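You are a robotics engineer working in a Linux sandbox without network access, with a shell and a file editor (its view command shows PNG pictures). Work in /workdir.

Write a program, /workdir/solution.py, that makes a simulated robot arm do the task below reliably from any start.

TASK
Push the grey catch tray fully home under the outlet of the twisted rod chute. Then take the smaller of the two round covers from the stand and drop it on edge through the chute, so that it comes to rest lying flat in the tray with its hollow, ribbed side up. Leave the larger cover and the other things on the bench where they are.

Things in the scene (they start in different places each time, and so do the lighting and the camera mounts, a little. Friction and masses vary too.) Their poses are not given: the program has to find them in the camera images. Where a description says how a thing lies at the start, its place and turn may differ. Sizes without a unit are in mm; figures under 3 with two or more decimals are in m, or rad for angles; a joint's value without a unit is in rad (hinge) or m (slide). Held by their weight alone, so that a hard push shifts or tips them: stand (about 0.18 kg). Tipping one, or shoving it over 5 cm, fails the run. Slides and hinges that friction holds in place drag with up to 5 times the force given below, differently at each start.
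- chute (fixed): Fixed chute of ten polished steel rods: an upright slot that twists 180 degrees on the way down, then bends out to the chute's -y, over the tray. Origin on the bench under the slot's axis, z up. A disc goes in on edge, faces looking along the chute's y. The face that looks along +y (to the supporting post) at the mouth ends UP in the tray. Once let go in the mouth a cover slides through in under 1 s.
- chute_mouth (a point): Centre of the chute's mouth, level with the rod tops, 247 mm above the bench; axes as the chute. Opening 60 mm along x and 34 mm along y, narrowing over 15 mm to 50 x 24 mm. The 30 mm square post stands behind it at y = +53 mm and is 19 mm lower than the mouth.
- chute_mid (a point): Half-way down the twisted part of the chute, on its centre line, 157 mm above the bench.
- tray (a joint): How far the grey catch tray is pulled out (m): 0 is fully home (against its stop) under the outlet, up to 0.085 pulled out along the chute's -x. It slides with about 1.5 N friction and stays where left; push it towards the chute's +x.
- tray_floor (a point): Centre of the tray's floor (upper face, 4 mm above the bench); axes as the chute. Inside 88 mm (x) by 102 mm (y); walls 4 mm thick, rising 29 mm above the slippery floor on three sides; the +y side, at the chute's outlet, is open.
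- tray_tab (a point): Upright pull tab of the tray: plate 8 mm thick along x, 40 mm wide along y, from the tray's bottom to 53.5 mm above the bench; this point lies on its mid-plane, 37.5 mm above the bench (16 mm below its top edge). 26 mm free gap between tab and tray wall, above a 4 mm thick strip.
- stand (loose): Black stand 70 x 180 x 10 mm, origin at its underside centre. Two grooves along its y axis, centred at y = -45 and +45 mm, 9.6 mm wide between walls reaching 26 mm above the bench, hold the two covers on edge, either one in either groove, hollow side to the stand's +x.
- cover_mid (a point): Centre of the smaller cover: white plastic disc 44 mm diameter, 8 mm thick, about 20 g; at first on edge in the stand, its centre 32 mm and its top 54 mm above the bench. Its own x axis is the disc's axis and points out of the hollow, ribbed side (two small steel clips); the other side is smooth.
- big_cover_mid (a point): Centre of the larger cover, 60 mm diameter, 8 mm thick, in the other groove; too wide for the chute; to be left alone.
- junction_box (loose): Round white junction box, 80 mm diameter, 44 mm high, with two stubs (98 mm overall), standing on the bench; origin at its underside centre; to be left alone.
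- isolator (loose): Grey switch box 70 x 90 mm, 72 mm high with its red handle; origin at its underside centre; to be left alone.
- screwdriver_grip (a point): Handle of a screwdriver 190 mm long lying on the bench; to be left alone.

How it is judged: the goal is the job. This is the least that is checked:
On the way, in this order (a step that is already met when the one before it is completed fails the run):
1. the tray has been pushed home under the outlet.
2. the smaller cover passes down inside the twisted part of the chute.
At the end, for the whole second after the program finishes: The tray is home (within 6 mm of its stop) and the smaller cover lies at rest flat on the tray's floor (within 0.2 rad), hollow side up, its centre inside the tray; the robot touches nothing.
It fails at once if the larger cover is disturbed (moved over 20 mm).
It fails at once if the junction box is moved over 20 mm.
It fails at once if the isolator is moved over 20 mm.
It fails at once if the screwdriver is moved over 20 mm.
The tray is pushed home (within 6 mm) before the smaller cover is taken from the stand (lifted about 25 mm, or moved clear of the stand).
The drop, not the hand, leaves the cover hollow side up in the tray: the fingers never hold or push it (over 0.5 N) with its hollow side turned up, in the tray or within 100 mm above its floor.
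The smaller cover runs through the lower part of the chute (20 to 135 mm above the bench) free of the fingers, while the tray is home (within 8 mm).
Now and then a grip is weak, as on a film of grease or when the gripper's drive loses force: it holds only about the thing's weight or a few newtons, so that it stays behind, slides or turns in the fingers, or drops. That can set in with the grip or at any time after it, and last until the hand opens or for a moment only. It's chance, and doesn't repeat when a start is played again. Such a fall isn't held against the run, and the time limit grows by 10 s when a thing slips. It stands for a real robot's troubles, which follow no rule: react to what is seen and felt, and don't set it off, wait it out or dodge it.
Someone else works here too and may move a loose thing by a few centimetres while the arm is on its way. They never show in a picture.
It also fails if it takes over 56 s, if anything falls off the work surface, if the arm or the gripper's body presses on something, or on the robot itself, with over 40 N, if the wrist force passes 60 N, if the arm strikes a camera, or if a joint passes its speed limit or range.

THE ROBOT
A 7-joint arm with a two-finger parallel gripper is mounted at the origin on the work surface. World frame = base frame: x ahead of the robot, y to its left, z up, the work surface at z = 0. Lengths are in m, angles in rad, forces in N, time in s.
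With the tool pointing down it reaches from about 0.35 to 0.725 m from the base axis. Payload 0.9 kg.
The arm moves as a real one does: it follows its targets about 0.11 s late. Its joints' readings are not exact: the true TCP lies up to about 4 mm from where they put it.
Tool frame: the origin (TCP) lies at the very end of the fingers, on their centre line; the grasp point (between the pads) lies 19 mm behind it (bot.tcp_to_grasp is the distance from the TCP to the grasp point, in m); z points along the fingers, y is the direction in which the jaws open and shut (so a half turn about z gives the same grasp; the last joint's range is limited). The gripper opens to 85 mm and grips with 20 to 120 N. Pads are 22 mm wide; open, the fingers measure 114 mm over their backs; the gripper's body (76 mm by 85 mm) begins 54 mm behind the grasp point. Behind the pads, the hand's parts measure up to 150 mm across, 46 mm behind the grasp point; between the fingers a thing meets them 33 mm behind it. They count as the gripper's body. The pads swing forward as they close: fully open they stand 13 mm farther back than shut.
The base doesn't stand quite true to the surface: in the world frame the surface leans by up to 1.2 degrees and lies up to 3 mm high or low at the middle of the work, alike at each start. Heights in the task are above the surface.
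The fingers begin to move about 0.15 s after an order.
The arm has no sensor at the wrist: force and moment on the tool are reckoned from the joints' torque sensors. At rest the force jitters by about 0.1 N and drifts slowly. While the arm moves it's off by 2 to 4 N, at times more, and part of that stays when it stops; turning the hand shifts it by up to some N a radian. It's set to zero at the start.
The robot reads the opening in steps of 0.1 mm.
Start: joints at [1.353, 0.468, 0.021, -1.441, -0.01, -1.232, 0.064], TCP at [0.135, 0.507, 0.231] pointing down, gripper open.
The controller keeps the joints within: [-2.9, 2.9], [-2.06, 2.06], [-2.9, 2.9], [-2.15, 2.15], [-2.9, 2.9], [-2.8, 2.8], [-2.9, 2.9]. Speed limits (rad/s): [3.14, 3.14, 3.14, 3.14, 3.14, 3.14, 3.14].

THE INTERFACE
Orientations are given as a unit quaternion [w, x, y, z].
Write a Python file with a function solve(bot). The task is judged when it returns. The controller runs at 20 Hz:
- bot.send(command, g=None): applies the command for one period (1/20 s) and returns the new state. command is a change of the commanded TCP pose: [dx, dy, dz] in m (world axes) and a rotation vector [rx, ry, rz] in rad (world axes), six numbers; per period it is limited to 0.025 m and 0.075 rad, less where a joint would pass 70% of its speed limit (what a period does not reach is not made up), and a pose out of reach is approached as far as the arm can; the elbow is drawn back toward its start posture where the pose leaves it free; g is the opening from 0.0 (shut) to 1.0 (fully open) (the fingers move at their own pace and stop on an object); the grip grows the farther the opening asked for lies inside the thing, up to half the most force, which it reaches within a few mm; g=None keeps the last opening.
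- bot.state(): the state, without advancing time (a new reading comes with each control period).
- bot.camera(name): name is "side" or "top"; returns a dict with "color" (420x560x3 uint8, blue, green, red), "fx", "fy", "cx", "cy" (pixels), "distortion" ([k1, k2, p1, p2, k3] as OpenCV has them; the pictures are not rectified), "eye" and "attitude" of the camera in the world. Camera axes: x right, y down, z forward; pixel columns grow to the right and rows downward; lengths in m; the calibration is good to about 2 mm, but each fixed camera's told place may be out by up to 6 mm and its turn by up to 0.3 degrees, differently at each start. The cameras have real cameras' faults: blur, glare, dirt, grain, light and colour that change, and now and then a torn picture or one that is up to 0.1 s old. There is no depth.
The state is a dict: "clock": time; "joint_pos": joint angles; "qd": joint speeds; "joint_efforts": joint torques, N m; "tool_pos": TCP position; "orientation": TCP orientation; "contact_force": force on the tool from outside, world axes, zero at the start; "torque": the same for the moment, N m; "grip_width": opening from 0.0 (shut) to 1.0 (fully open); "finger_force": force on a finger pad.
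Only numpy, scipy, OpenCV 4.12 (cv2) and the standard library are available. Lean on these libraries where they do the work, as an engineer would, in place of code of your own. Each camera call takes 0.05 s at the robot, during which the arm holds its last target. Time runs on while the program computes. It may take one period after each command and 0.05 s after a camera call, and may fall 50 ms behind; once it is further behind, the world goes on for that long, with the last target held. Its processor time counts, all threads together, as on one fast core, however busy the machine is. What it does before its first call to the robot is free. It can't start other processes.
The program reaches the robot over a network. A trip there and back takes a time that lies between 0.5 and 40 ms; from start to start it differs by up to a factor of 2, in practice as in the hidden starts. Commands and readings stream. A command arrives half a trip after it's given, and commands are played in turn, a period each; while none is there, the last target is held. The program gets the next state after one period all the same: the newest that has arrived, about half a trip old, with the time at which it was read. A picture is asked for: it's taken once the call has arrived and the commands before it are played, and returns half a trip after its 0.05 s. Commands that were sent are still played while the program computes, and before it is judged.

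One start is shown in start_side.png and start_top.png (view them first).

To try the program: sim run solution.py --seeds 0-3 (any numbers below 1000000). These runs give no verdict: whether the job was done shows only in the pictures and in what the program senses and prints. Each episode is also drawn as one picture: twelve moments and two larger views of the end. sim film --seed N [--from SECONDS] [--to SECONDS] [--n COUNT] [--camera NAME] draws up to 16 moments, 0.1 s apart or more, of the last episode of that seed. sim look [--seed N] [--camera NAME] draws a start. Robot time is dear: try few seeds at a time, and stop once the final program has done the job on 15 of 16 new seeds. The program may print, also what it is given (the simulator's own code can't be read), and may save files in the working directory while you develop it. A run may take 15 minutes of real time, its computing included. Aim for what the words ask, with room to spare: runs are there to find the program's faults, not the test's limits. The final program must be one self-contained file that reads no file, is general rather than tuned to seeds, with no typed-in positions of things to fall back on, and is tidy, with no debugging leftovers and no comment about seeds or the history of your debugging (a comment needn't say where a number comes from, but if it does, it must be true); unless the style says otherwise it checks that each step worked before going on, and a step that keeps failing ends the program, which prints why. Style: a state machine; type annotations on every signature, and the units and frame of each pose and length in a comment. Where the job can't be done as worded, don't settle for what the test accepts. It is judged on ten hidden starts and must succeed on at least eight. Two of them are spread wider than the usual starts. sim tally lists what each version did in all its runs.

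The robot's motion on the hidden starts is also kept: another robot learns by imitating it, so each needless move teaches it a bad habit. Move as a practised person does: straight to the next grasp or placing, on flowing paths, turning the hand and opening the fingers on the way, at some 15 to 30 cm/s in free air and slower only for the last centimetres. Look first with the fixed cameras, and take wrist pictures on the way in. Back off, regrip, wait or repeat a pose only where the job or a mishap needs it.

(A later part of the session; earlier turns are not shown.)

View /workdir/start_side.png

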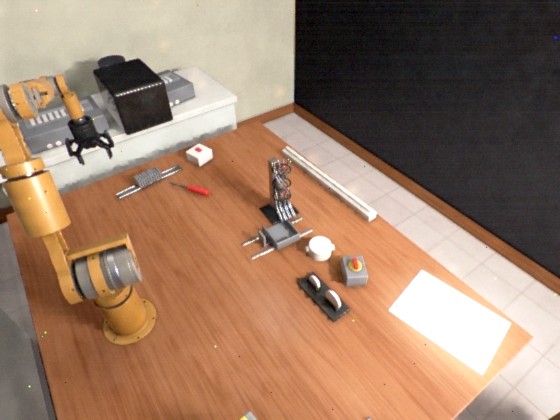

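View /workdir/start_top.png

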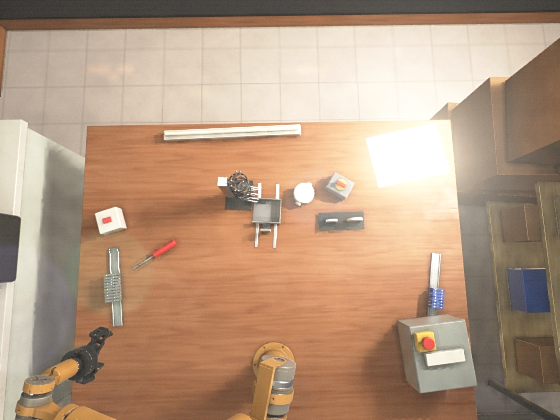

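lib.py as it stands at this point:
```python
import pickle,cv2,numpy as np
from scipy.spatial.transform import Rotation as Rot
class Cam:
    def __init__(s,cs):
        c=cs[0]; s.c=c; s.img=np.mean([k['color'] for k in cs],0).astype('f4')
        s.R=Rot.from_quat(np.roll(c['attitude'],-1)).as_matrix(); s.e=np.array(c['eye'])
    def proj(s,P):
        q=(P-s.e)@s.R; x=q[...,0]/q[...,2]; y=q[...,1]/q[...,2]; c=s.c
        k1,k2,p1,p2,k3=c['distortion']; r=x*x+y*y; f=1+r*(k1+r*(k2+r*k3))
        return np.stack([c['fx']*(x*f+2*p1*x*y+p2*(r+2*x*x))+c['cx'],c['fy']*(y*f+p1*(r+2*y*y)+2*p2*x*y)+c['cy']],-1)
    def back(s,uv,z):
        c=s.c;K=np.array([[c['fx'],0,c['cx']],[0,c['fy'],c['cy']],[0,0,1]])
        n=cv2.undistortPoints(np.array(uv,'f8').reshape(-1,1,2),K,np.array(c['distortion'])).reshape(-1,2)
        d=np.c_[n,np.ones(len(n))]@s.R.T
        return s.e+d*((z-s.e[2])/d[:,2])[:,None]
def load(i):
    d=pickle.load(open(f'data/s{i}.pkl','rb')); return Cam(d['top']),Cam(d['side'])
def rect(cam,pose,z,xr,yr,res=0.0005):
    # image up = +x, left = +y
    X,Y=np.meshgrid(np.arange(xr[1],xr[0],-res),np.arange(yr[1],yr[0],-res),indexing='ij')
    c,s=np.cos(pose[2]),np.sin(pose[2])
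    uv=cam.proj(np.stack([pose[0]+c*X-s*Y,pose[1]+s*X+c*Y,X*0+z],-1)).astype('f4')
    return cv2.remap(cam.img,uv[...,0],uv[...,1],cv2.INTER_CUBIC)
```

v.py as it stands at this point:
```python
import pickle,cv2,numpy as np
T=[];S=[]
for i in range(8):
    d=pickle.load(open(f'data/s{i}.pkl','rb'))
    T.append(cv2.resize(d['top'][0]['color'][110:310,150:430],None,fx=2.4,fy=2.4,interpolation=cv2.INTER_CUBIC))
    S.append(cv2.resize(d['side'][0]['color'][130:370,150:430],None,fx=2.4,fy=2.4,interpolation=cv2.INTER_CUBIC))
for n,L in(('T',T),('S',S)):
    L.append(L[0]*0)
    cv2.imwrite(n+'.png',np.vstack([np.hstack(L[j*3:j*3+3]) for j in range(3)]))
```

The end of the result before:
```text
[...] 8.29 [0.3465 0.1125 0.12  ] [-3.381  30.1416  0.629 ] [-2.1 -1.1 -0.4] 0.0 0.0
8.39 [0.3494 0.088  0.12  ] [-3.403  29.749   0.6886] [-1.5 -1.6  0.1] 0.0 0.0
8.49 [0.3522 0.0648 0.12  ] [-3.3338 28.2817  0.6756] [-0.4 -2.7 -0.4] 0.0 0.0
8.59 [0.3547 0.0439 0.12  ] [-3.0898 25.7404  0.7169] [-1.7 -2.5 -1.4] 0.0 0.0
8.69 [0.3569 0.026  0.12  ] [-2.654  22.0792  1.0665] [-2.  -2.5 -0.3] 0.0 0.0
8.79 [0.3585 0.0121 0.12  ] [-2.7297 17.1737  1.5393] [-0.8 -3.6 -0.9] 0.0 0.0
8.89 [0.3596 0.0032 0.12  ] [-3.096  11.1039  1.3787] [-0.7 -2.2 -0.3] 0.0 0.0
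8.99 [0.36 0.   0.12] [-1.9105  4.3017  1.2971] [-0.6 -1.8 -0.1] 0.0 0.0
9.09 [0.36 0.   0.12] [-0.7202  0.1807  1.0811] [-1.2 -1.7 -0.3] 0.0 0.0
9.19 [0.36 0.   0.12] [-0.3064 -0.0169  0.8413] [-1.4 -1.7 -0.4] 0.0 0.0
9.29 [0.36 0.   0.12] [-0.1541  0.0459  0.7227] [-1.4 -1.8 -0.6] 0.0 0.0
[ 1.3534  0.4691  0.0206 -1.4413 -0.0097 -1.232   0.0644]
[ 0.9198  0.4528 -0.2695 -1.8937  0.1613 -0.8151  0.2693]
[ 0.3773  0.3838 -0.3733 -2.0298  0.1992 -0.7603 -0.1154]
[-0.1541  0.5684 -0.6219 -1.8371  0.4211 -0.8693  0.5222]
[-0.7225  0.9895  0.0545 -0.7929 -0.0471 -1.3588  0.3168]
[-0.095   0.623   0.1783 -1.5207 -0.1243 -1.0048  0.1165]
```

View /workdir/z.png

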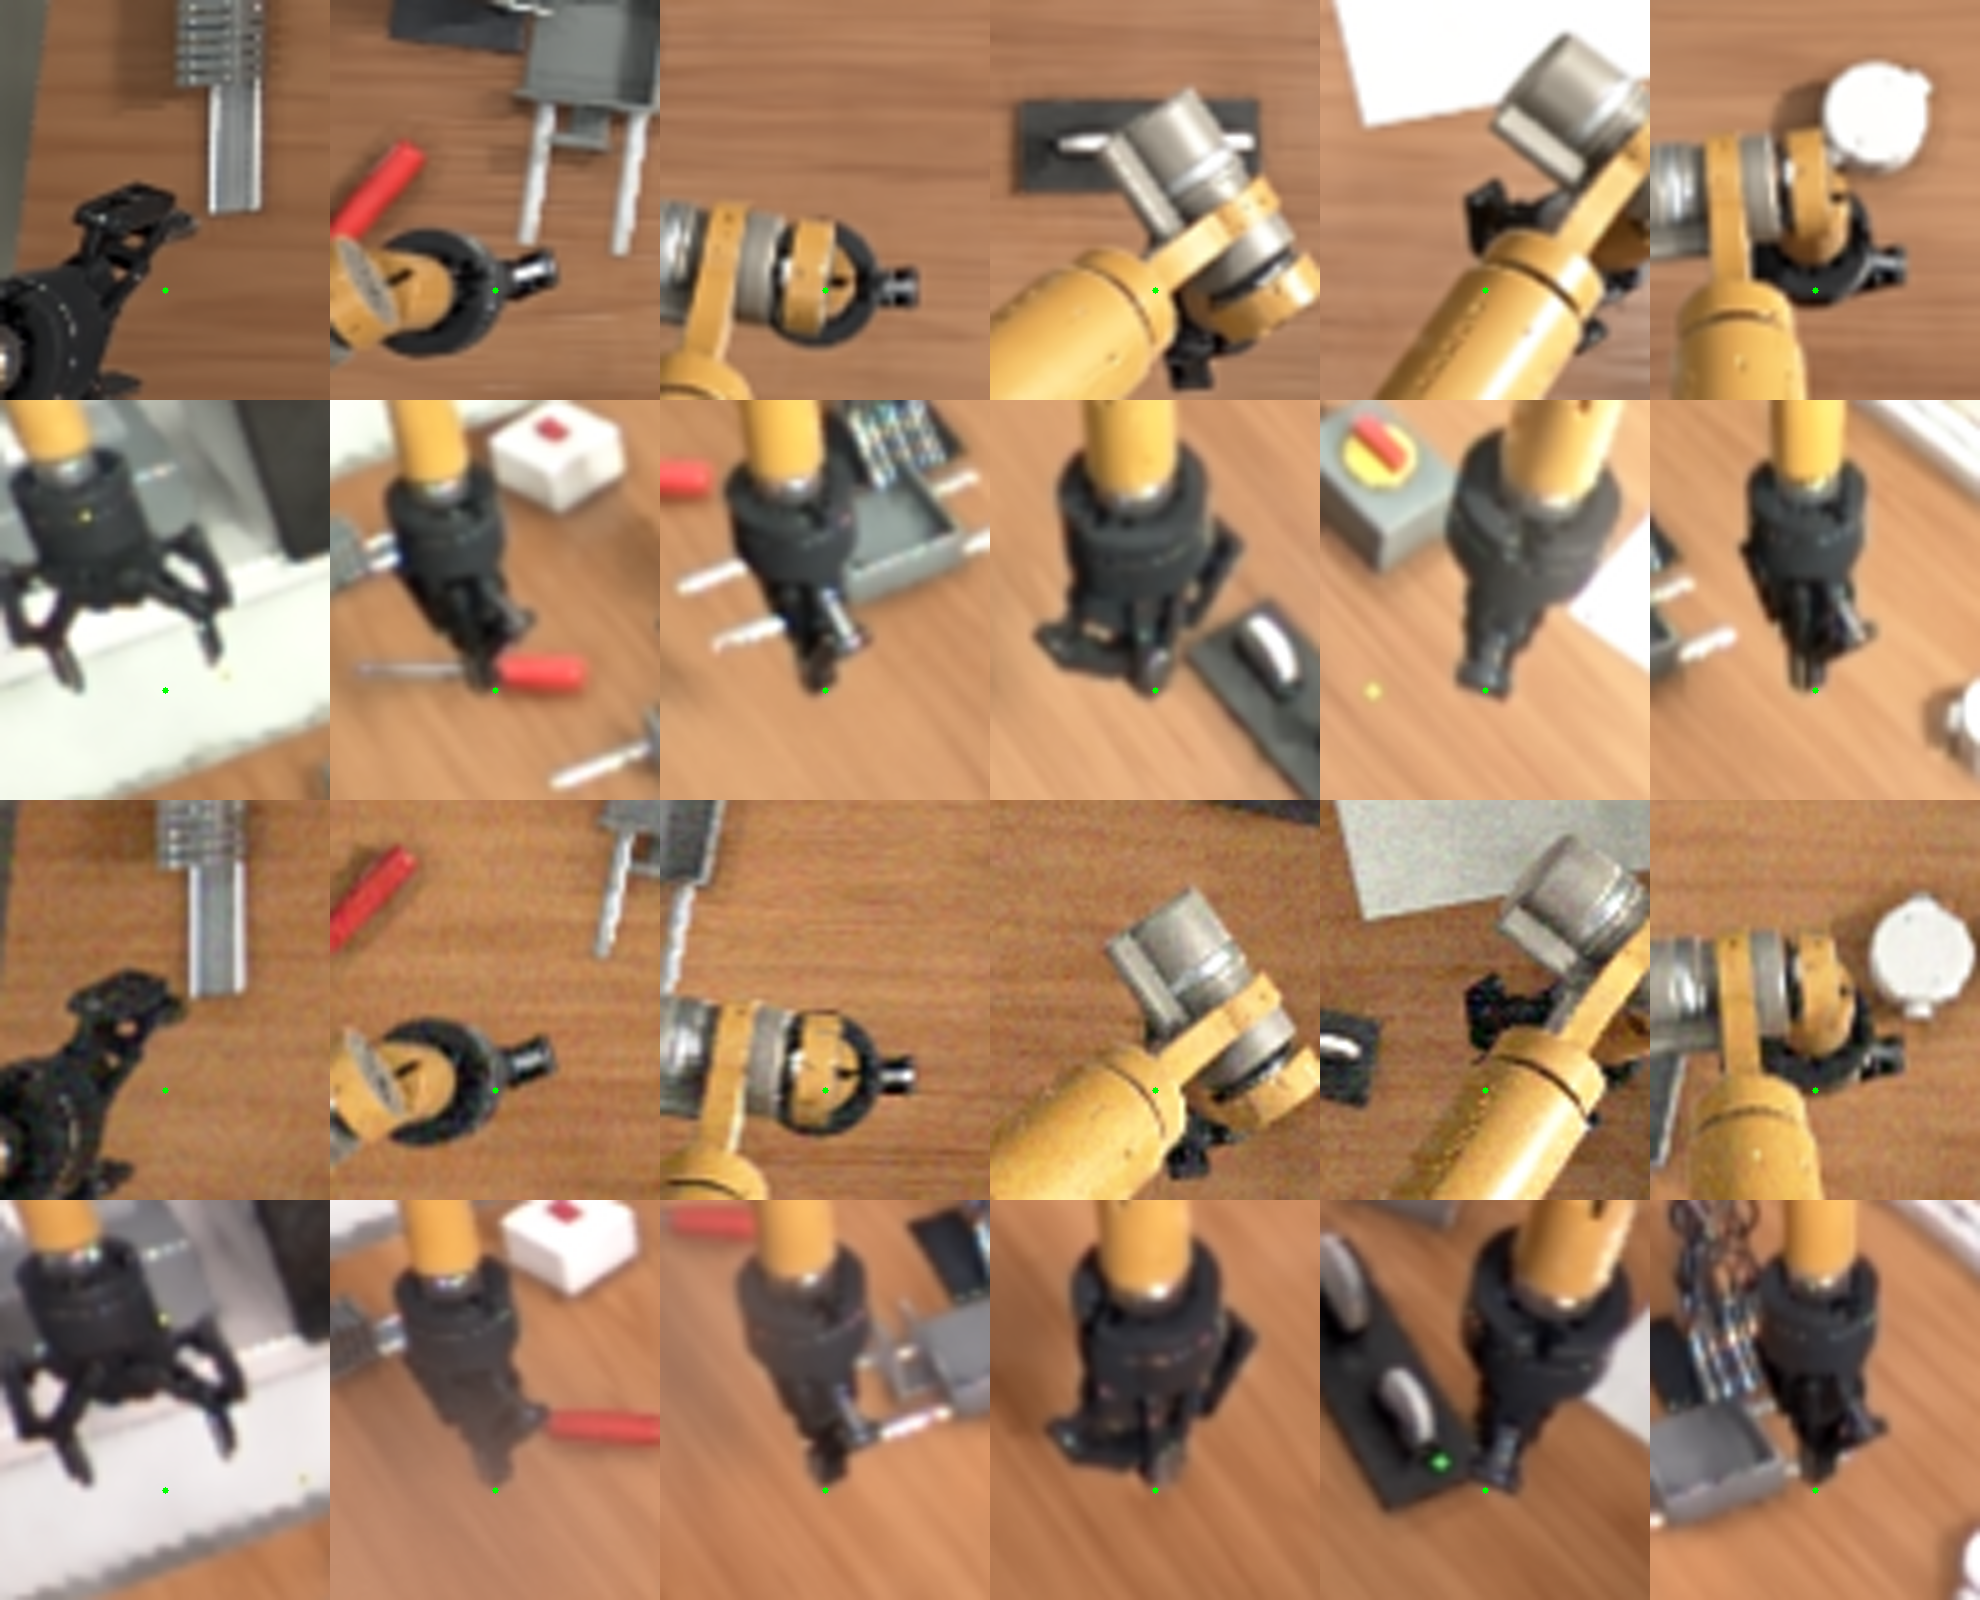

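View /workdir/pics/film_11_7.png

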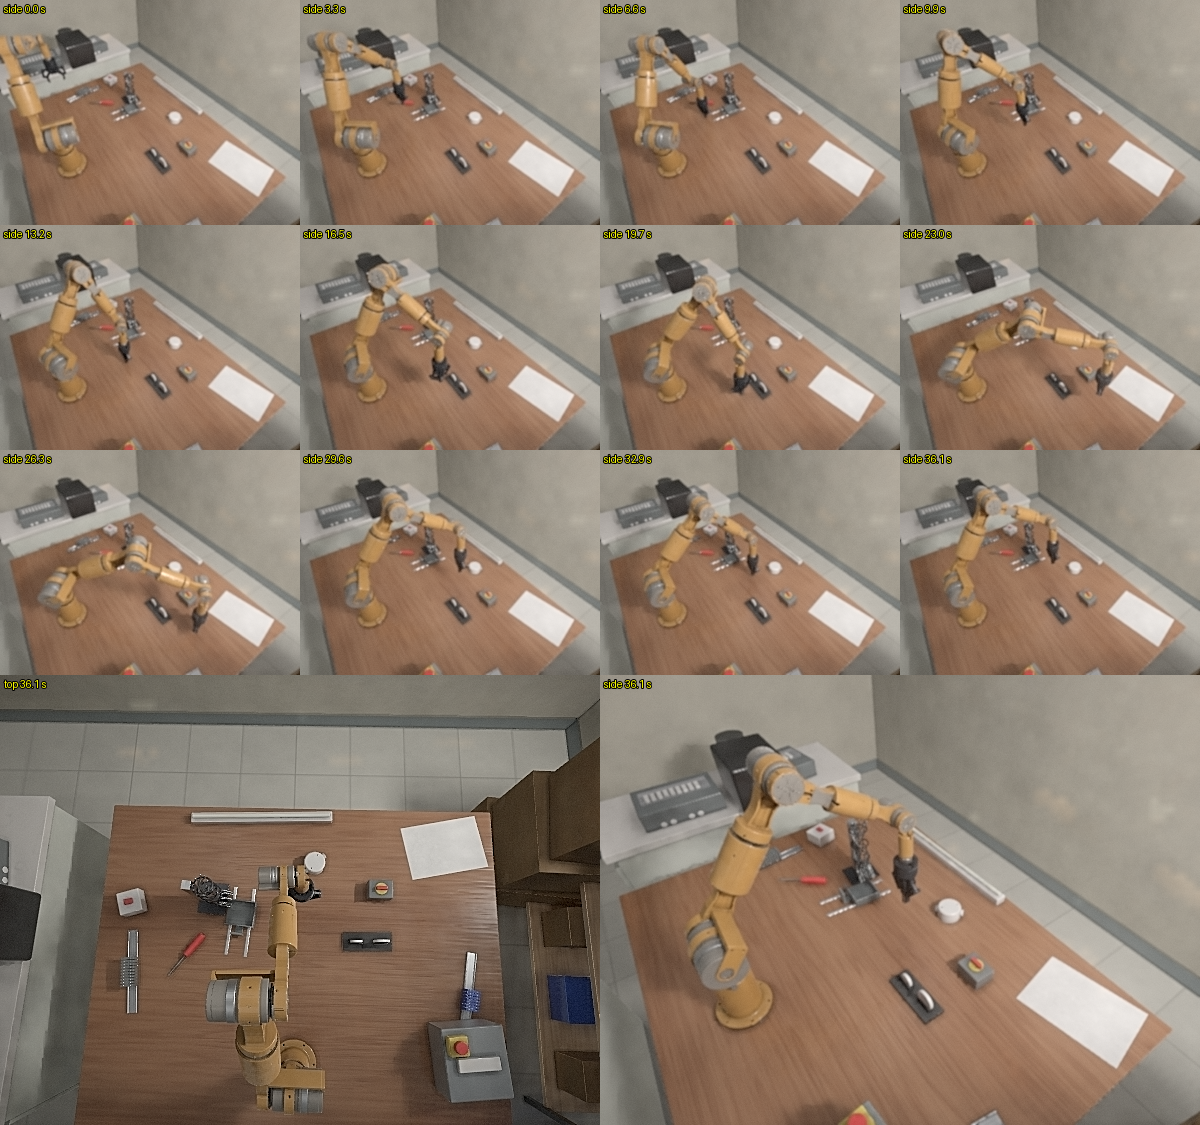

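```bash
cd /workdir; cat > fk.py <<'E'
from lib import *
from scipy.optimize import least_squares
SG=[1,1,1,-1,1,-1,1]
def fk(q,L,sg=SG):
    q=np.atleast_2d(q);R=Rot.identity(len(q));p=np.zeros((len(q),3));J=[]
    for i,a in enumerate('zyzyzyz'):
        R=R*Rot.from_euler(a,sg[i]*q[:,i])
        if i==0:p=p+[0,0,L[0]]
        if i==2:p=p+R.apply([0,L[4],L[1]])
        if i==4:p=p+R.apply([0,L[5],L[2]])
        if i==6:p=p+R.apply([0,0,L[3]])
    return p,R
if __name__=='__main__':
    import glob,itertools
    log,pics=pickle.load(open(sorted(glob.glob('data/touch_*'))[0],'rb'))
    Q=np.array([l[2]['joint_pos'] for l in log[::5]]);P=np.array([l[2]['tool_pos'] for l in log[::5]]);O=Rot.from_quat([np.roll(l[2]['orientation'],-1) for l in log[::5]])
    for a,b,c in itertools.product([1,-1],repeat=3):
        sg=[1,1,a,-1,b,-1,c]
        r=least_squares(lambda L:(fk(Q,L,sg)[0]-P).ravel(),[.3,.4,.4,.3,0,0]); d=(fk(Q,r.x,sg)[1].inv()*O).as_rotvec()
        print(sg,r.x.round(4),np.abs(r.fun).max().round(5),np.abs(d).mean(0).round(3),np.abs(d).std(0).round(3))
E
python3 fk.py
```

```text
[1, 1, 1, -1, 1, -1, 1] [ 0.0032  0.4597  0.3216  0.0719  0.047  -0.0817] 0.02752 [0.    0.    3.141] [0. 0. 0.]
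[1, 1, 1, -1, 1, -1, -1] [ 0.0032  0.4597  0.3216  0.0719  0.047  -0.0817] 0.02752 [0.    0.    2.599] [0.    0.    0.299]
[1, 1, 1, -1, -1, -1, 1] [-0.0741  0.4759  0.3099  0.0149 -0.1248  0.0964] 0.02351 [0.109 0.336 2.792] [0.101 0.162 0.279]
[1, 1, 1, -1, -1, -1, -1] [-0.0741  0.4759  0.3099  0.0149 -0.1248  0.0964] 0.02351 [0.    0.334 2.473] [0.    0.165 0.572]
[1, 1, -1, -1, 1, -1, 1] [-0.6051  0.5936  0.1861 -0.3789  0.2568 -0.2992] 0.15807 [0.19  0.258 2.741] [0.21  0.094 0.298]
[1, 1, -1, -1, 1, -1, -1] [-0.6051  0.5936  0.1861 -0.3789  0.2568 -0.2992] 0.15807 [0.143 0.287 2.427] [0.141 0.108 0.592]
[1, 1, -1, -1, -1, -1, 1] [-1.8255  0.7258  0.0901 -1.4318 -0.4698  0.4082] 0.14279 [1.00e-03 3.00e-03 2.44e+00] [0.001 0.002 0.494]
[1, 1, -1, -1, -1, -1, -1] [-1.8255  0.7258  0.0901 -1.4318 -0.4698  0.4082] 0.14279 [0.    0.003 2.185] [0.    0.002 0.785]
```

```bash
cd /workdir; cat > fk.py <<'E'
from lib import *
from scipy.optimize import least_squares
SG=[1,1,1,-1,1,-1,1]
def frames(q):
    q=np.atleast_2d(q);R=Rot.identity(len(q));F=[np.tile(np.eye(3),(len(q),1,1))]
    for i,a in enumerate('zyzyzyz'):
        R=R*Rot.from_euler(a,SG[i]*q[:,i:i+1]);F.append(R.as_matrix())
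    return np.concatenate(F,2),R*Rot.from_euler('z',np.pi)
if __name__=='__main__':
    import glob
    log,pics=pickle.load(open(sorted(glob.glob('data/touch_*'))[0],'rb'))
    Q=np.array([l[2]['joint_pos'] for l in log]);P=np.array([l[2]['tool_pos'] for l in log])
    A=frames(Q)[0].reshape(-1,24); L=np.linalg.lstsq(A,P.ravel(),rcond=1e-6)[0]; print(L.reshape(8,3).round(4),np.abs(A@L-P.ravel()).max()); np.save('data/L.npy',L)
E
python3 fk.py
```

```text
[[-0.      0.      0.1274]
 [-0.      0.0354  0.1274]
 [ 0.      0.0354  0.2204]
 [-0.     -0.0281  0.2204]
 [-0.     -0.0281  0.1716]
 [ 0.     -0.0219  0.1716]
 [-0.     -0.0219  0.1512]
 [ 0.     -0.      0.1512]] 1.4016565685892601e-15
```

```bash
cd /workdir; cat > p_head.py <<'E'
"""Push the catch tray home, then drop the smaller cover through the twisted chute.

Units are m, rad, s and N.  Points and poses are in the world (robot base) frame unless a
comment names another one:
  chute frame  origin on the bench under the slot, z up, +y to the post, +x the tray's way home
  stand frame  origin at the stand's underside centre, grooves along y, hollow sides to +x
  tool frame   origin at the TCP, z along the fingers, y the jaws' direction
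A "spot" is (x, y, yaw) of a thing that stands on the bench, in the world frame.

Things are found by fitting rendered models to the pictures.  The side camera's mounting error
is taken out by fitting the hand's silhouette at a known TCP pose.
"""
from __future__ import annotations

import itertools
from dataclasses import dataclass
from enum import Enum, auto
from typing import Any, Callable, Optional, Sequence

import cv2
import numpy as np
from scipy.spatial.transform import Rotation

cv2.setNumThreads(1)

Array = np.ndarray
Part = tuple[Array, int]  # a convex solid: its corners (N x 3, m) and its colour class

# The bench in the world frame, as probed with the fingertips; it is the same at each start.
BENCH_Z0 = -0.0087  # m, height under the robot's base
BENCH_SLOPE = np.array([0.0145, 0.002])  # m per m along world x and y
BENCH_TILT = Rotation.from_rotvec([BENCH_SLOPE[1], -BENCH_SLOPE[0], 0.0])
UP = BENCH_TILT.apply([0.0, 0.0, 1.0])  # the bench's normal, world frame
WORK_X, WORK_Y = (0.10, 0.92), (-0.65, 0.60)  # m, world frame: the part of the bench searched

MOUTH = np.array([0.0, 0.0, 0.247])  # m, chute frame
TRAY_Y = -0.091  # m, chute frame: the tray's centre line
TRAY_FLOOR = 0.004  # m above the bench
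TAB_FACE_X = -0.082  # m, chute frame: outer face of the tab with the tray home
COVER_RADIUS, BIG_RADIUS, COVER_THICKNESS = 0.022, 0.030, 0.008  # m
COVER_HEIGHT, BIG_HEIGHT = 0.032, 0.040  # m, stand frame: the covers' centres
GROOVE_Y = 0.045  # m, stand frame
PAD_HALF_WIDTH = 0.011  # m, along tool x
MAX_OPENING = 0.085  # m

E
cat > p_vis.py <<'E'

# ---------------------------------------------------------------------------- geometry

@dataclass
class Pose:
    """A frame: its origin (m) and its orientation, both in the world frame."""

    p: Array
    r: Rotation

    def at(self, local: Sequence[float] | Array) -> Array:
        """World position (m) of points given in this frame (m)."""
        return self.p + np.asarray(local) @ self.r.as_matrix().T

    def local(self, point: Array) -> Array:
        """Position in this frame (m) of world points (m)."""
        return (point - self.p) @ self.r.as_matrix()

    def place(self, parts: list[Part]) -> list[Part]:
        """Parts given in this frame, moved to the world frame."""
        matrix = self.r.as_matrix().T
        return [(self.p + corners @ matrix, colour) for corners, colour in parts]


def on_bench(x: float | Array, y: float | Array, height: float = 0.0) -> Array:
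    """World points (m) at world x, y and the given height above the bench (m)."""
    return np.stack([x, y, BENCH_Z0 + BENCH_SLOPE[0] * x + BENCH_SLOPE[1] * y + height], axis=-1)


def frame_of(spot: Array) -> Pose:
    """The frame of a thing standing on the bench at a spot."""
    return Pose(on_bench(spot[0], spot[1]), BENCH_TILT * Rotation.from_euler("z", spot[2]))


def box(x: tuple[float, float], y: tuple[float, float], z: tuple[float, float]) -> Array:
    """Corners of a box from its extents (m)."""
    return np.array(list(itertools.product(x, y, z)))


def disc(centre: Sequence[float] | Array, axis: Sequence[float] | Array, radius: float,
         thickness: float) -> Array:
    """Corners of a cylinder (m), in the frame in which its centre and unit axis are given."""
    u, v = np.linalg.svd([axis])[2][1:]
    angle = np.linspace(0.0, 2 * np.pi, 20, endpoint=False)[:, None]
    ring = centre + radius * (np.cos(angle) * u + np.sin(angle) * v)
    half = 0.5 * thickness * np.asarray(axis)
    return np.vstack([ring - half, ring + half])


# ---------------------------------------------------------------------------- models
# Parts are listed from far to near, as the cameras see them.

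BLACK, STEEL, GREY, POST_TOP, RODS, WHITE, FACE, HAND = range(8)
CLASSES = 8

G = dict(px=.060, py0=-.032, py1=.073, pz=.006, rx0=-.197, rx1=.061, rw=.006, rs=.036, rz=.002, ty=-.091, wl=.026, wt=.009,
         br=.038, b0=.090, b1=.150, kx=.018, ky=.062, kz=.080, kz2=.10, fx=.011, fy=.008, fz=.040, lx=.014, ly=.02, ar=.025)


def chute_parts(pull: float) -> list[Part]:
    """The chute with its tray pulled out by `pull` (m), in the chute frame."""
    g = G
    fixed = [(box((-g['px'], g['px']), (g['py0'], g['py1']), (0.0, g['pz'])), BLACK)]
    fixed += [(box((g['rx0'], g['rx1']), (y - g['rw'], y + g['rw']), (0.0, g['rz'])), STEEL)
              for y in (g['ty'] - g['rs'], g['ty'] + g['rs'])]
    tray = [box((-0.048, 0.048), (-0.055, 0.051), (0.001, 0.033)),
            box((-0.074, -0.048), (-0.015, 0.015), (0.001, 0.005)),
            box((-0.082, -0.074), (-0.020, 0.020), (0.001, 0.0535))]
    tower = [(box((-0.015, 0.015), (0.038, 0.068), (0.006, 0.228)), GREY),
             (box((-0.015, 0.015), (0.038, 0.068), (0.228, 0.228)), POST_TOP),
             (np.vstack([box((-0.028, 0.028), (-0.050, -0.050), (0.018, 0.040)),
                         box((-0.028, 0.028), (-0.014, 0.014), (0.070, 0.070))]), RODS),
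             (disc((0.0, 0.0, 0.155), (0.0, 0.0, 1.0), 0.034, 0.17), RODS)]
    return fixed + [(corners + (-pull, g['ty'], 0.0), GREY) for corners in tray] + tower


def stand_parts(small_y: float, big_y: float) -> list[Part]:
    """The stand with the covers' centres at the given y (m), in the stand frame."""
    parts = [(box((-0.035, 0.035), (-0.090, 0.090), (0.0, 0.010)), BLACK)]
    for y, z, radius in ((small_y, COVER_HEIGHT, COVER_RADIUS), (big_y, BIG_HEIGHT, BIG_RADIUS)):
        corners = disc((0.0, y, z), (1.0, 0.0, 0.0), radius, COVER_THICKNESS)
        corners[:, 2] = np.maximum(corners[:, 2], 0.026)  # the groove's walls hide the rest
        parts += [(corners, WHITE), (corners[:len(corners) // 2], FACE)]
    return parts


def hand_parts(opening: float) -> list[Part]:
    """The gripper with its jaws `opening` (m) apart, in the tool frame."""
    g = G
    parts = [disc((0.0, 0.0, -(g['b0'] + g['b1']) / 2), (0.0, 0.0, 1.0), g['br'], g['b1'] - g['b0'])]
    for side in (-1.0, 1.0):
        y = opening / 2
        pad = box((-g['fx'], g['fx']), (y, y + g['fy']), (-g['fz'], 0.0))
        link = np.vstack([box((-g['lx'], g['lx']), (y, y + g['ly']), (-g['fz'], -g['fz'])),
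                          box((-g['kx'], g['kx']), (0.0, g['ky'] + 0.3 * y), (-g['kz'], -g['kz'])),
                          box((-g['kx'], g['kx']), (0.0, 0.035), (-g['kz2'], -g['kz2']))])
        parts += [pad * (1.0, side, 1.0), link * (1.0, side, 1.0)]
    return [(corners, HAND) for corners in parts]


def arm_parts() -> list[Part]:
    """The last link of the arm, in the tool frame."""
    return [(disc((0.0, 0.0, -0.25), (0.0, 0.0, 1.0), G['ar'], 0.2), RODS)]


# ---------------------------------------------------------------------------- vision

class View:
    """One camera's picture, as brightness and greyness relative to the bench's wood."""

    def __init__(self, shots: list[dict[str, Any]], eye_error: Array) -> None:
        """`eye_error` (m, world frame) is added to the camera's told position."""
        shot = shots[0]
        self.eye = np.asarray(shot["eye"]) + eye_error
        self.axes = Rotation.from_quat(np.roll(shot["attitude"], -1)).as_matrix()
        self.focal = np.array([shot["fx"], shot["fy"]])  # pixels
        self.centre = np.array([shot["cx"], shot["cy"]])  # pixels
        self.distortion = shot["distortion"]
        frames = [s["color"] for s in shots]
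        image = frames[0]
        if len(frames) == 3:  # the median of three drops a torn picture
            a, b, c = frames
            image = np.maximum(np.minimum(a, b), np.minimum(np.maximum(a, b), c))
        size = image.shape[1::-1]
        wood = cv2.medianBlur(cv2.resize(image, None, fx=0.2, fy=0.2, interpolation=cv2.INTER_AREA), 23)
        wood = cv2.resize(cv2.blur(wood.astype(np.float32), (7, 7)), size) + 4.0
        blue, green, red = cv2.split((image.astype(np.float32) + 4.0) / wood)
        self.light = 0.15 * blue + 0.55 * green + 0.3 * red  # 1 on wood
        self.grey = (blue - red) / (blue + red + 0.3)  # 0 on wood, lit or shaded
        self.features = cv2.merge([np.sqrt(self.light), 1.5 * self.grey])

    def project(self, points: Array) -> Array:
        """Pixel positions (column, row) of world points (m)."""
        seen = (points - self.eye) @ self.axes
        x, y = seen[..., 0] / seen[..., 2], seen[..., 1] / seen[..., 2]
        k1, k2, p1, p2, k3 = self.distortion
        r2 = x * x + y * y
        gain = 1.0 + r2 * (k1 + r2 * (k2 + r2 * k3))
        return np.stack([x * gain + 2 * p1 * x * y + p2 * (r2 + 2 * x * x),
                         y * gain + p1 * (r2 + 2 * y * y) + 2 * p2 * x * y], -1) * self.focal + self.centre

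    def across(self, point: Array) -> Array:
        """Two unit vectors (rows, world frame) square to the line of sight to a point (m)."""
        return np.linalg.svd([point - self.eye])[2][1:]

    def window(self, parts: list[Part], margin: int) -> tuple[slice, slice]:
        """The rows and columns that hold the parts, with a margin (pixels)."""
        pixels = self.project(np.vstack([corners for corners, _ in parts]))
        size = np.array(self.light.shape[::-1])
        low = np.clip(pixels.min(0) - margin, 0, size - 2).astype(int)
        high = np.clip(pixels.max(0) + margin + 1, low + 2, size).astype(int)
        return slice(low[1], high[1]), slice(low[0], high[0])

    def render(self, parts: list[Part], window: tuple[slice, slice]) -> Array:
        """The share of each pixel of the window (rows x columns x classes) each class covers."""
        fine = 4
        rows, cols = window
        size = (cols.stop - cols.start, rows.stop - rows.start)
        pixels = self.project(np.vstack([corners for corners, _ in parts])) - (cols.start, rows.start)
        pixels = np.round(((pixels + 0.5) * fine - 0.5) * 16).astype(np.int32)
        labels = np.full((size[1] * fine, size[0] * fine), CLASSES, np.uint8)
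        ends = np.cumsum([len(corners) for corners, _ in parts])
        for outline, (_, colour) in zip(np.split(pixels, ends[:-1]), parts):
            cv2.fillConvexPoly(labels, cv2.convexHull(outline), colour, shift=4)
        layers = [cv2.resize(cv2.compare(labels, colour, cv2.CMP_EQ), size, interpolation=cv2.INTER_AREA)
                  for colour in sorted({colour for _, colour in parts})]
        shares = np.dstack(layers).astype(np.float32) / 255.0
        return cv2.GaussianBlur(shares, (5, 5), 0.7).reshape(size[1], size[0], -1)

    def mask(self, parts: list[Part], window: tuple[slice, slice], margin: int) -> Array:
        """The window's pixels that lie on the parts or within `margin` pixels of them."""
        covered = (self.render(parts, window).sum(2) > 0.3).astype(np.uint8)
        return cv2.dilate(covered, cv2.getStructuringElement(cv2.MORPH_ELLIPSE, (2 * margin + 1,) * 2)) > 0

    def plan(self, picture: Array, height: float = 0.0) -> Array:
        """A picture resampled onto the plan grid, at a height (m) above the bench."""
        return cv2.remap(picture, self.project(PLAN + height * UP).astype(np.float32), None,
                         cv2.INTER_LINEAR, borderMode=cv2.BORDER_REPLICATE)


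CELL = 0.004  # m, pitch of the plan grid
PLAN = on_bench(*np.meshgrid(np.arange(*WORK_X, CELL), np.arange(*WORK_Y, CELL), indexing="ij"))


@dataclass
class Fit:
    """A model fitted to a picture."""

    values: Array  # the model's parameters
    quality: float  # share of the picture's variance that the model explains
    light: dict[int, float]  # brightness of each colour class; wood has 1


def fit(view: View, model: Callable[[Array], list[Part]], start: Array, steps: Sequence[float],
        rounds: int = 6, hidden: Optional[list[Part]] = None, before: Optional[View] = None) -> Fit:
    """Fit a model's parameters to a picture by robust Gauss-Newton; colours are left free.

    `steps` are parameter changes worth about half a pixel (0 holds a parameter), `hidden` are
    parts whose pixels are skipped, and `before` shows what lies behind the model.
    """
    values, steps = np.array(start, float), np.diag(steps)[np.flatnonzero(steps)]
    parts = model(values)
    window = view.window(parts, 7)
    used = view.mask(parts, window, 6)
    if hidden:
        used &= ~view.mask(hidden, window, 2)
    if used.sum() < 40:
        return Fit(values, 0.0, {})
    used = np.flatnonzero(used)
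    seen = view.features[window].reshape(-1, 2)[used]
    behind = None if before is None else before.features[window].reshape(-1, 2)[used]

    def design(at: Array) -> Array:
        shares = view.render(model(at), window)
        shares = shares.reshape(-1, shares.shape[2])[used]
        free = 1.0 - shares.sum(1, keepdims=True)
        return np.hstack([shares, free] if behind is None else [shares, free, free * behind])

    weight = np.ones((len(seen), 1), np.float32)
    for turn in range(rounds + 1):
        columns = design(values)
        for _ in range(2):
            weighted = (columns * weight).T
            colours = np.linalg.solve(weighted @ columns + 1e-3 * np.eye(len(weighted)), weighted @ seen)
            error = seen - columns @ colours
            squared = (error ** 2).sum(1, keepdims=True)
            weight = (1.0 / (1.0 + squared / (4.0 * squared.mean()))).astype(np.float32)
        if turn == rounds or not len(steps):
            break
        slopes = np.array([((design(values + s) - design(values - s)) @ colours).ravel() / 2 for s in steps])
        weighted = slopes * np.repeat(weight, 2)
        change = np.linalg.solve(weighted @ slopes.T + 1e-3 * np.eye(len(steps)), weighted @ error.ravel())
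        values += np.clip(1.3 * change, -3.0, 3.0) @ steps
        if np.abs(change).max() < 0.12:
            break
    classes = sorted({colour for _, colour in parts})
    return Fit(values, float(1.0 - squared.mean() / seen.var(0).sum()),
               {colour: float(colours[i, 0] ** 2) for i, colour in enumerate(classes)})


def footprint(parts: list[Array], yaw: float, reach: int) -> Array:
    """Plan-grid kernel (`reach` cells each way) that rewards the parts and punishes their rim."""
    turn = Rotation.from_euler("z", yaw).as_matrix()[:2, :2]
    inside = np.zeros((2 * reach + 1,) * 2, np.uint8)
    for corners in parts:
        cells = (corners[:, :2] @ turn.T)[:, ::-1] / CELL + reach
        cv2.fillConvexPoly(inside, cv2.convexHull(np.round(cells * 16).astype(np.int32)), 1, shift=4)
    rim = cv2.dilate(inside, np.ones((7, 7), np.uint8)) - inside
    return (inside / inside.sum() - rim / rim.sum()).astype(np.float32)


def best_spots(scores: list[Array], yaws: Array) -> list[Array]:
    """Each camera's best spot near where all agree, from scores over yaw and the plan grid."""
    slack = 3  # cells by which a camera may be off
    spread = np.ones((2 * slack + 1,) * 2, np.uint8)
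    joint = sum(np.array([cv2.dilate(layer, spread) for layer in score]) for score in scores)
    turn, row, col = np.unravel_index(np.argmax(joint), joint.shape)
    near = np.s_[max(row - slack, 0):row + slack + 1, max(col - slack, 0):col + slack + 1]
    return [np.append(PLAN[near].reshape(-1, 3)[np.argmax(score[turn][near]), :2], yaws[turn])
            for score in scores]


def chute_model(values: Array) -> list[Part]:
    """World parts for (x, y, yaw, the tray's pull in m)."""
    return frame_of(values).place(chute_parts(values[3]))


def stand_model(values: Array) -> list[Part]:
    """World parts for (x, y, yaw, small cover's y, large cover's y; the last two in the stand frame)."""
    return frame_of(values).place(stand_parts(values[3], values[4]))


def find_chute(views: list[View]) -> list[Fit]:
    """Search the bench for the chute; one fit of `chute_model` for each view."""
    yaws = np.arange(-0.9, 0.91, 0.06)
    parts = chute_parts(0.055)
    rails = [corners for corners, colour in parts if colour == STEEL]
    bulk = [corners for corners, _ in parts if corners[:, 2].max() < 0.04]
    kernels = [footprint(rails, yaw, 66) + footprint(bulk, yaw, 66) for yaw in yaws]
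    plans = [view.plan(np.clip(view.grey, 0.0, 0.25)) for view in views]
    scores = [np.array([cv2.filter2D(plan, -1, kernel) for kernel in kernels]) for plan in plans]
    fits = []
    for view, spot in zip(views, best_spots(scores, yaws)):
        tries = [fit(view, chute_model, np.append(spot, pull), [0.0] * 4) for pull in np.arange(0.01, 0.09, 0.015)]
        start = max(tries, key=lambda f: f.quality).values
        fits.append(fit(view, chute_model, start, (0.0015, 0.0015, 0.012, 0.002), 8))
    return fits


def find_stand(views: list[View], chute: Array) -> list[Fit]:
    """Search the bench, clear of the chute's spot, for the stand; one fit of `stand_model` a view."""
    yaws = np.arange(-1.5, 1.58, 0.1)
    kernels = [footprint([stand_parts(0.0, 0.0)[0][0]], yaw, 29) for yaw in yaws]
    clear = np.linalg.norm(PLAN[..., :2] - chute[:2], axis=2) > 0.17
    plans = [view.plan(np.clip(0.9 - view.light, 0.0, 0.5) + np.clip(view.grey, 0.0, 0.2), 0.01) for view in views]
    scores = [np.array([cv2.filter2D(plan, -1, kernel) * clear for kernel in kernels]) for plan in plans]
    steps = (0.0015, 0.0015, 0.025, 0.0, 0.0)
    spots = best_spots(scores, yaws)
    orders = [[fit(view, stand_model, np.append(spot, (y, -y)), steps, 5) for view, spot in zip(views, spots)]
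              for y in (-GROOVE_Y, GROOVE_Y)]
    return max(orders, key=lambda fits: sum(f.quality for f in fits))
E
cat > t1.py <<'E'
import os; os.environ['OPENBLAS_NUM_THREADS']='1'
import pickle,time,sys
exec(open('p_head.py').read()+open('p_vis.py').read())
np.set_printoptions(suppress=True,precision=4,linewidth=200)
def overlay(shot,view,parts,k=5,m=10):
    w=view.window(parts,m); im=cv2.resize(shot['color'][w],None,fx=k,fy=k,interpolation=cv2.INTER_CUBIC)
    im=(im*(255/np.percentile(im,99.5))).clip(0,255).astype('u1')
    for c,_ in parts:
        p=(view.project(c)-(w[1].start,w[0].start)+.5)*k-.5
        cv2.polylines(im,[cv2.convexHull(p.round().astype('i4'))],True,(0,255,0),1)
    return im
def sheet(L,n,name='z.png'):
    h=max(i.shape[0] for i in L);w=max(i.shape[1] for i in L);o=np.zeros((h*((len(L)+n-1)//n),w*n,3),'u1')
    for j,i in enumerate(L): o[j//n*h:j//n*h+i.shape[0],j%n*w:j%n*w+i.shape[1]]=i
    cv2.imwrite(name,o)
if __name__=='__main__':
  L=[];R=[]
  for i in range(8):
    d=pickle.load(open(f'data/s{i}.pkl','rb')); t=time.time()
    V=[View(d[n][:3],np.zeros(3)) for n in('top','side')];t1=time.time()
    C=find_chute(V);t2=time.time();S=find_stand(V,C[0].values)
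    print(i,np.array([t1-t,t2-t1,time.time()-t2]));R.append((C,S))
    for F in(C,S): print('  ',F[0].values,(F[1].values-F[0].values)*1000,round(F[0].quality,2),round(F[1].quality,2))
    L.append(overlay(d['top'][0],V[0],chute_model(C[0].values),4));L.append(overlay(d['side'][0],V[1],chute_model(C[1].values),4))
  sheet(L,4); pickle.dump([([f.values for f in C],[f.values for f in S]) for C,S in R],open('data/fits.pkl','wb'))
E
python3 t1.py
```

View /workdir/z.png

```text
0 [0.013  0.4301 0.2838]
   [ 0.6529  0.0895 -0.201   0.0653] [-10.3802  -4.2697  -2.0685  -1.8379] 0.79 0.6
   [ 0.5604 -0.3419 -0.0314 -0.045   0.045 ] [-6.9684 -1.6155 -0.7218  0.      0.    ] 0.89 0.81
1 [0.0084 0.3962 0.2725]
   [0.6277 0.2133 0.2708 0.0456] [  4.7094 -17.297  -19.5579  -0.0933] 0.78 0.58
   [ 0.5261 -0.1719 -0.1413  0.045  -0.045 ] [  2.2755 -13.2374  -0.9329   0.       0.    ] 0.88 0.84
2 [0.0043 0.3531 0.27  ]
   [ 0.6424  0.2234 -0.1521  0.0578] [-1.9633  5.665   2.3876 -1.1501] 0.75 0.66
   [ 0.5748 -0.3498 -0.214  -0.045   0.045 ] [0.6527 7.6561 3.9536 0.     0.    ] 0.85 0.87
3 [0.0058 0.333  0.2795]
   [0.6632 0.1778 0.0949 0.0374] [ -2.1441  -3.2685 -19.55    -2.2291] 0.71 0.5
   [ 0.4334 -0.2804  0.0578 -0.045   0.045 ] [ 0.8158  3.5701 -5.6065  0.      0.    ] 0.88 0.76
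4 [0.0047 0.3756 0.2772]
   [ 0.6846  0.1533 -0.1651  0.0565] [-1.2132  0.0632  2.5887 -0.7758] 0.73 0.53
   [ 0.4365 -0.1799  0.4902  0.045  -0.045 ] [ 1.1036 -0.786  11.4159  0.      0.    ] 0.9 0.74
5 [0.0047 0.3428 0.2717]
   [ 0.5561  0.2444 -0.0612  0.0357] [-0.5609  3.1994 -1.8902 -1.3903] 0.79 0.65
   [ 0.4555 -0.2357 -0.5215  0.045  -0.045 ] [1.3417 0.2396 7.0383 0.     0.    ] 0.92 0.89
6 [0.0053 0.3363 0.2805]
   [ 0.5699  0.2333 -0.0115  0.0739] [  6.7713   3.4331 -14.2873  -3.6643] 0.7 0.54
   [ 0.5113 -0.2869  0.5607  0.045  -0.045 ] [ 5.5528  6.6854 -6.1061  0.      0.    ] 0.84 0.71
7 [0.005  0.3583 0.2965]
   [ 0.5728  0.296  -0.0849  0.0461] [-3.6382  4.7512 -3.3797 -2.5421] 0.71 0.69
   [ 0.4276 -0.2621  0.029   0.045  -0.045 ] [-1.7755  4.9952  0.9069  0.      0.    ] 0.88 0.82
```

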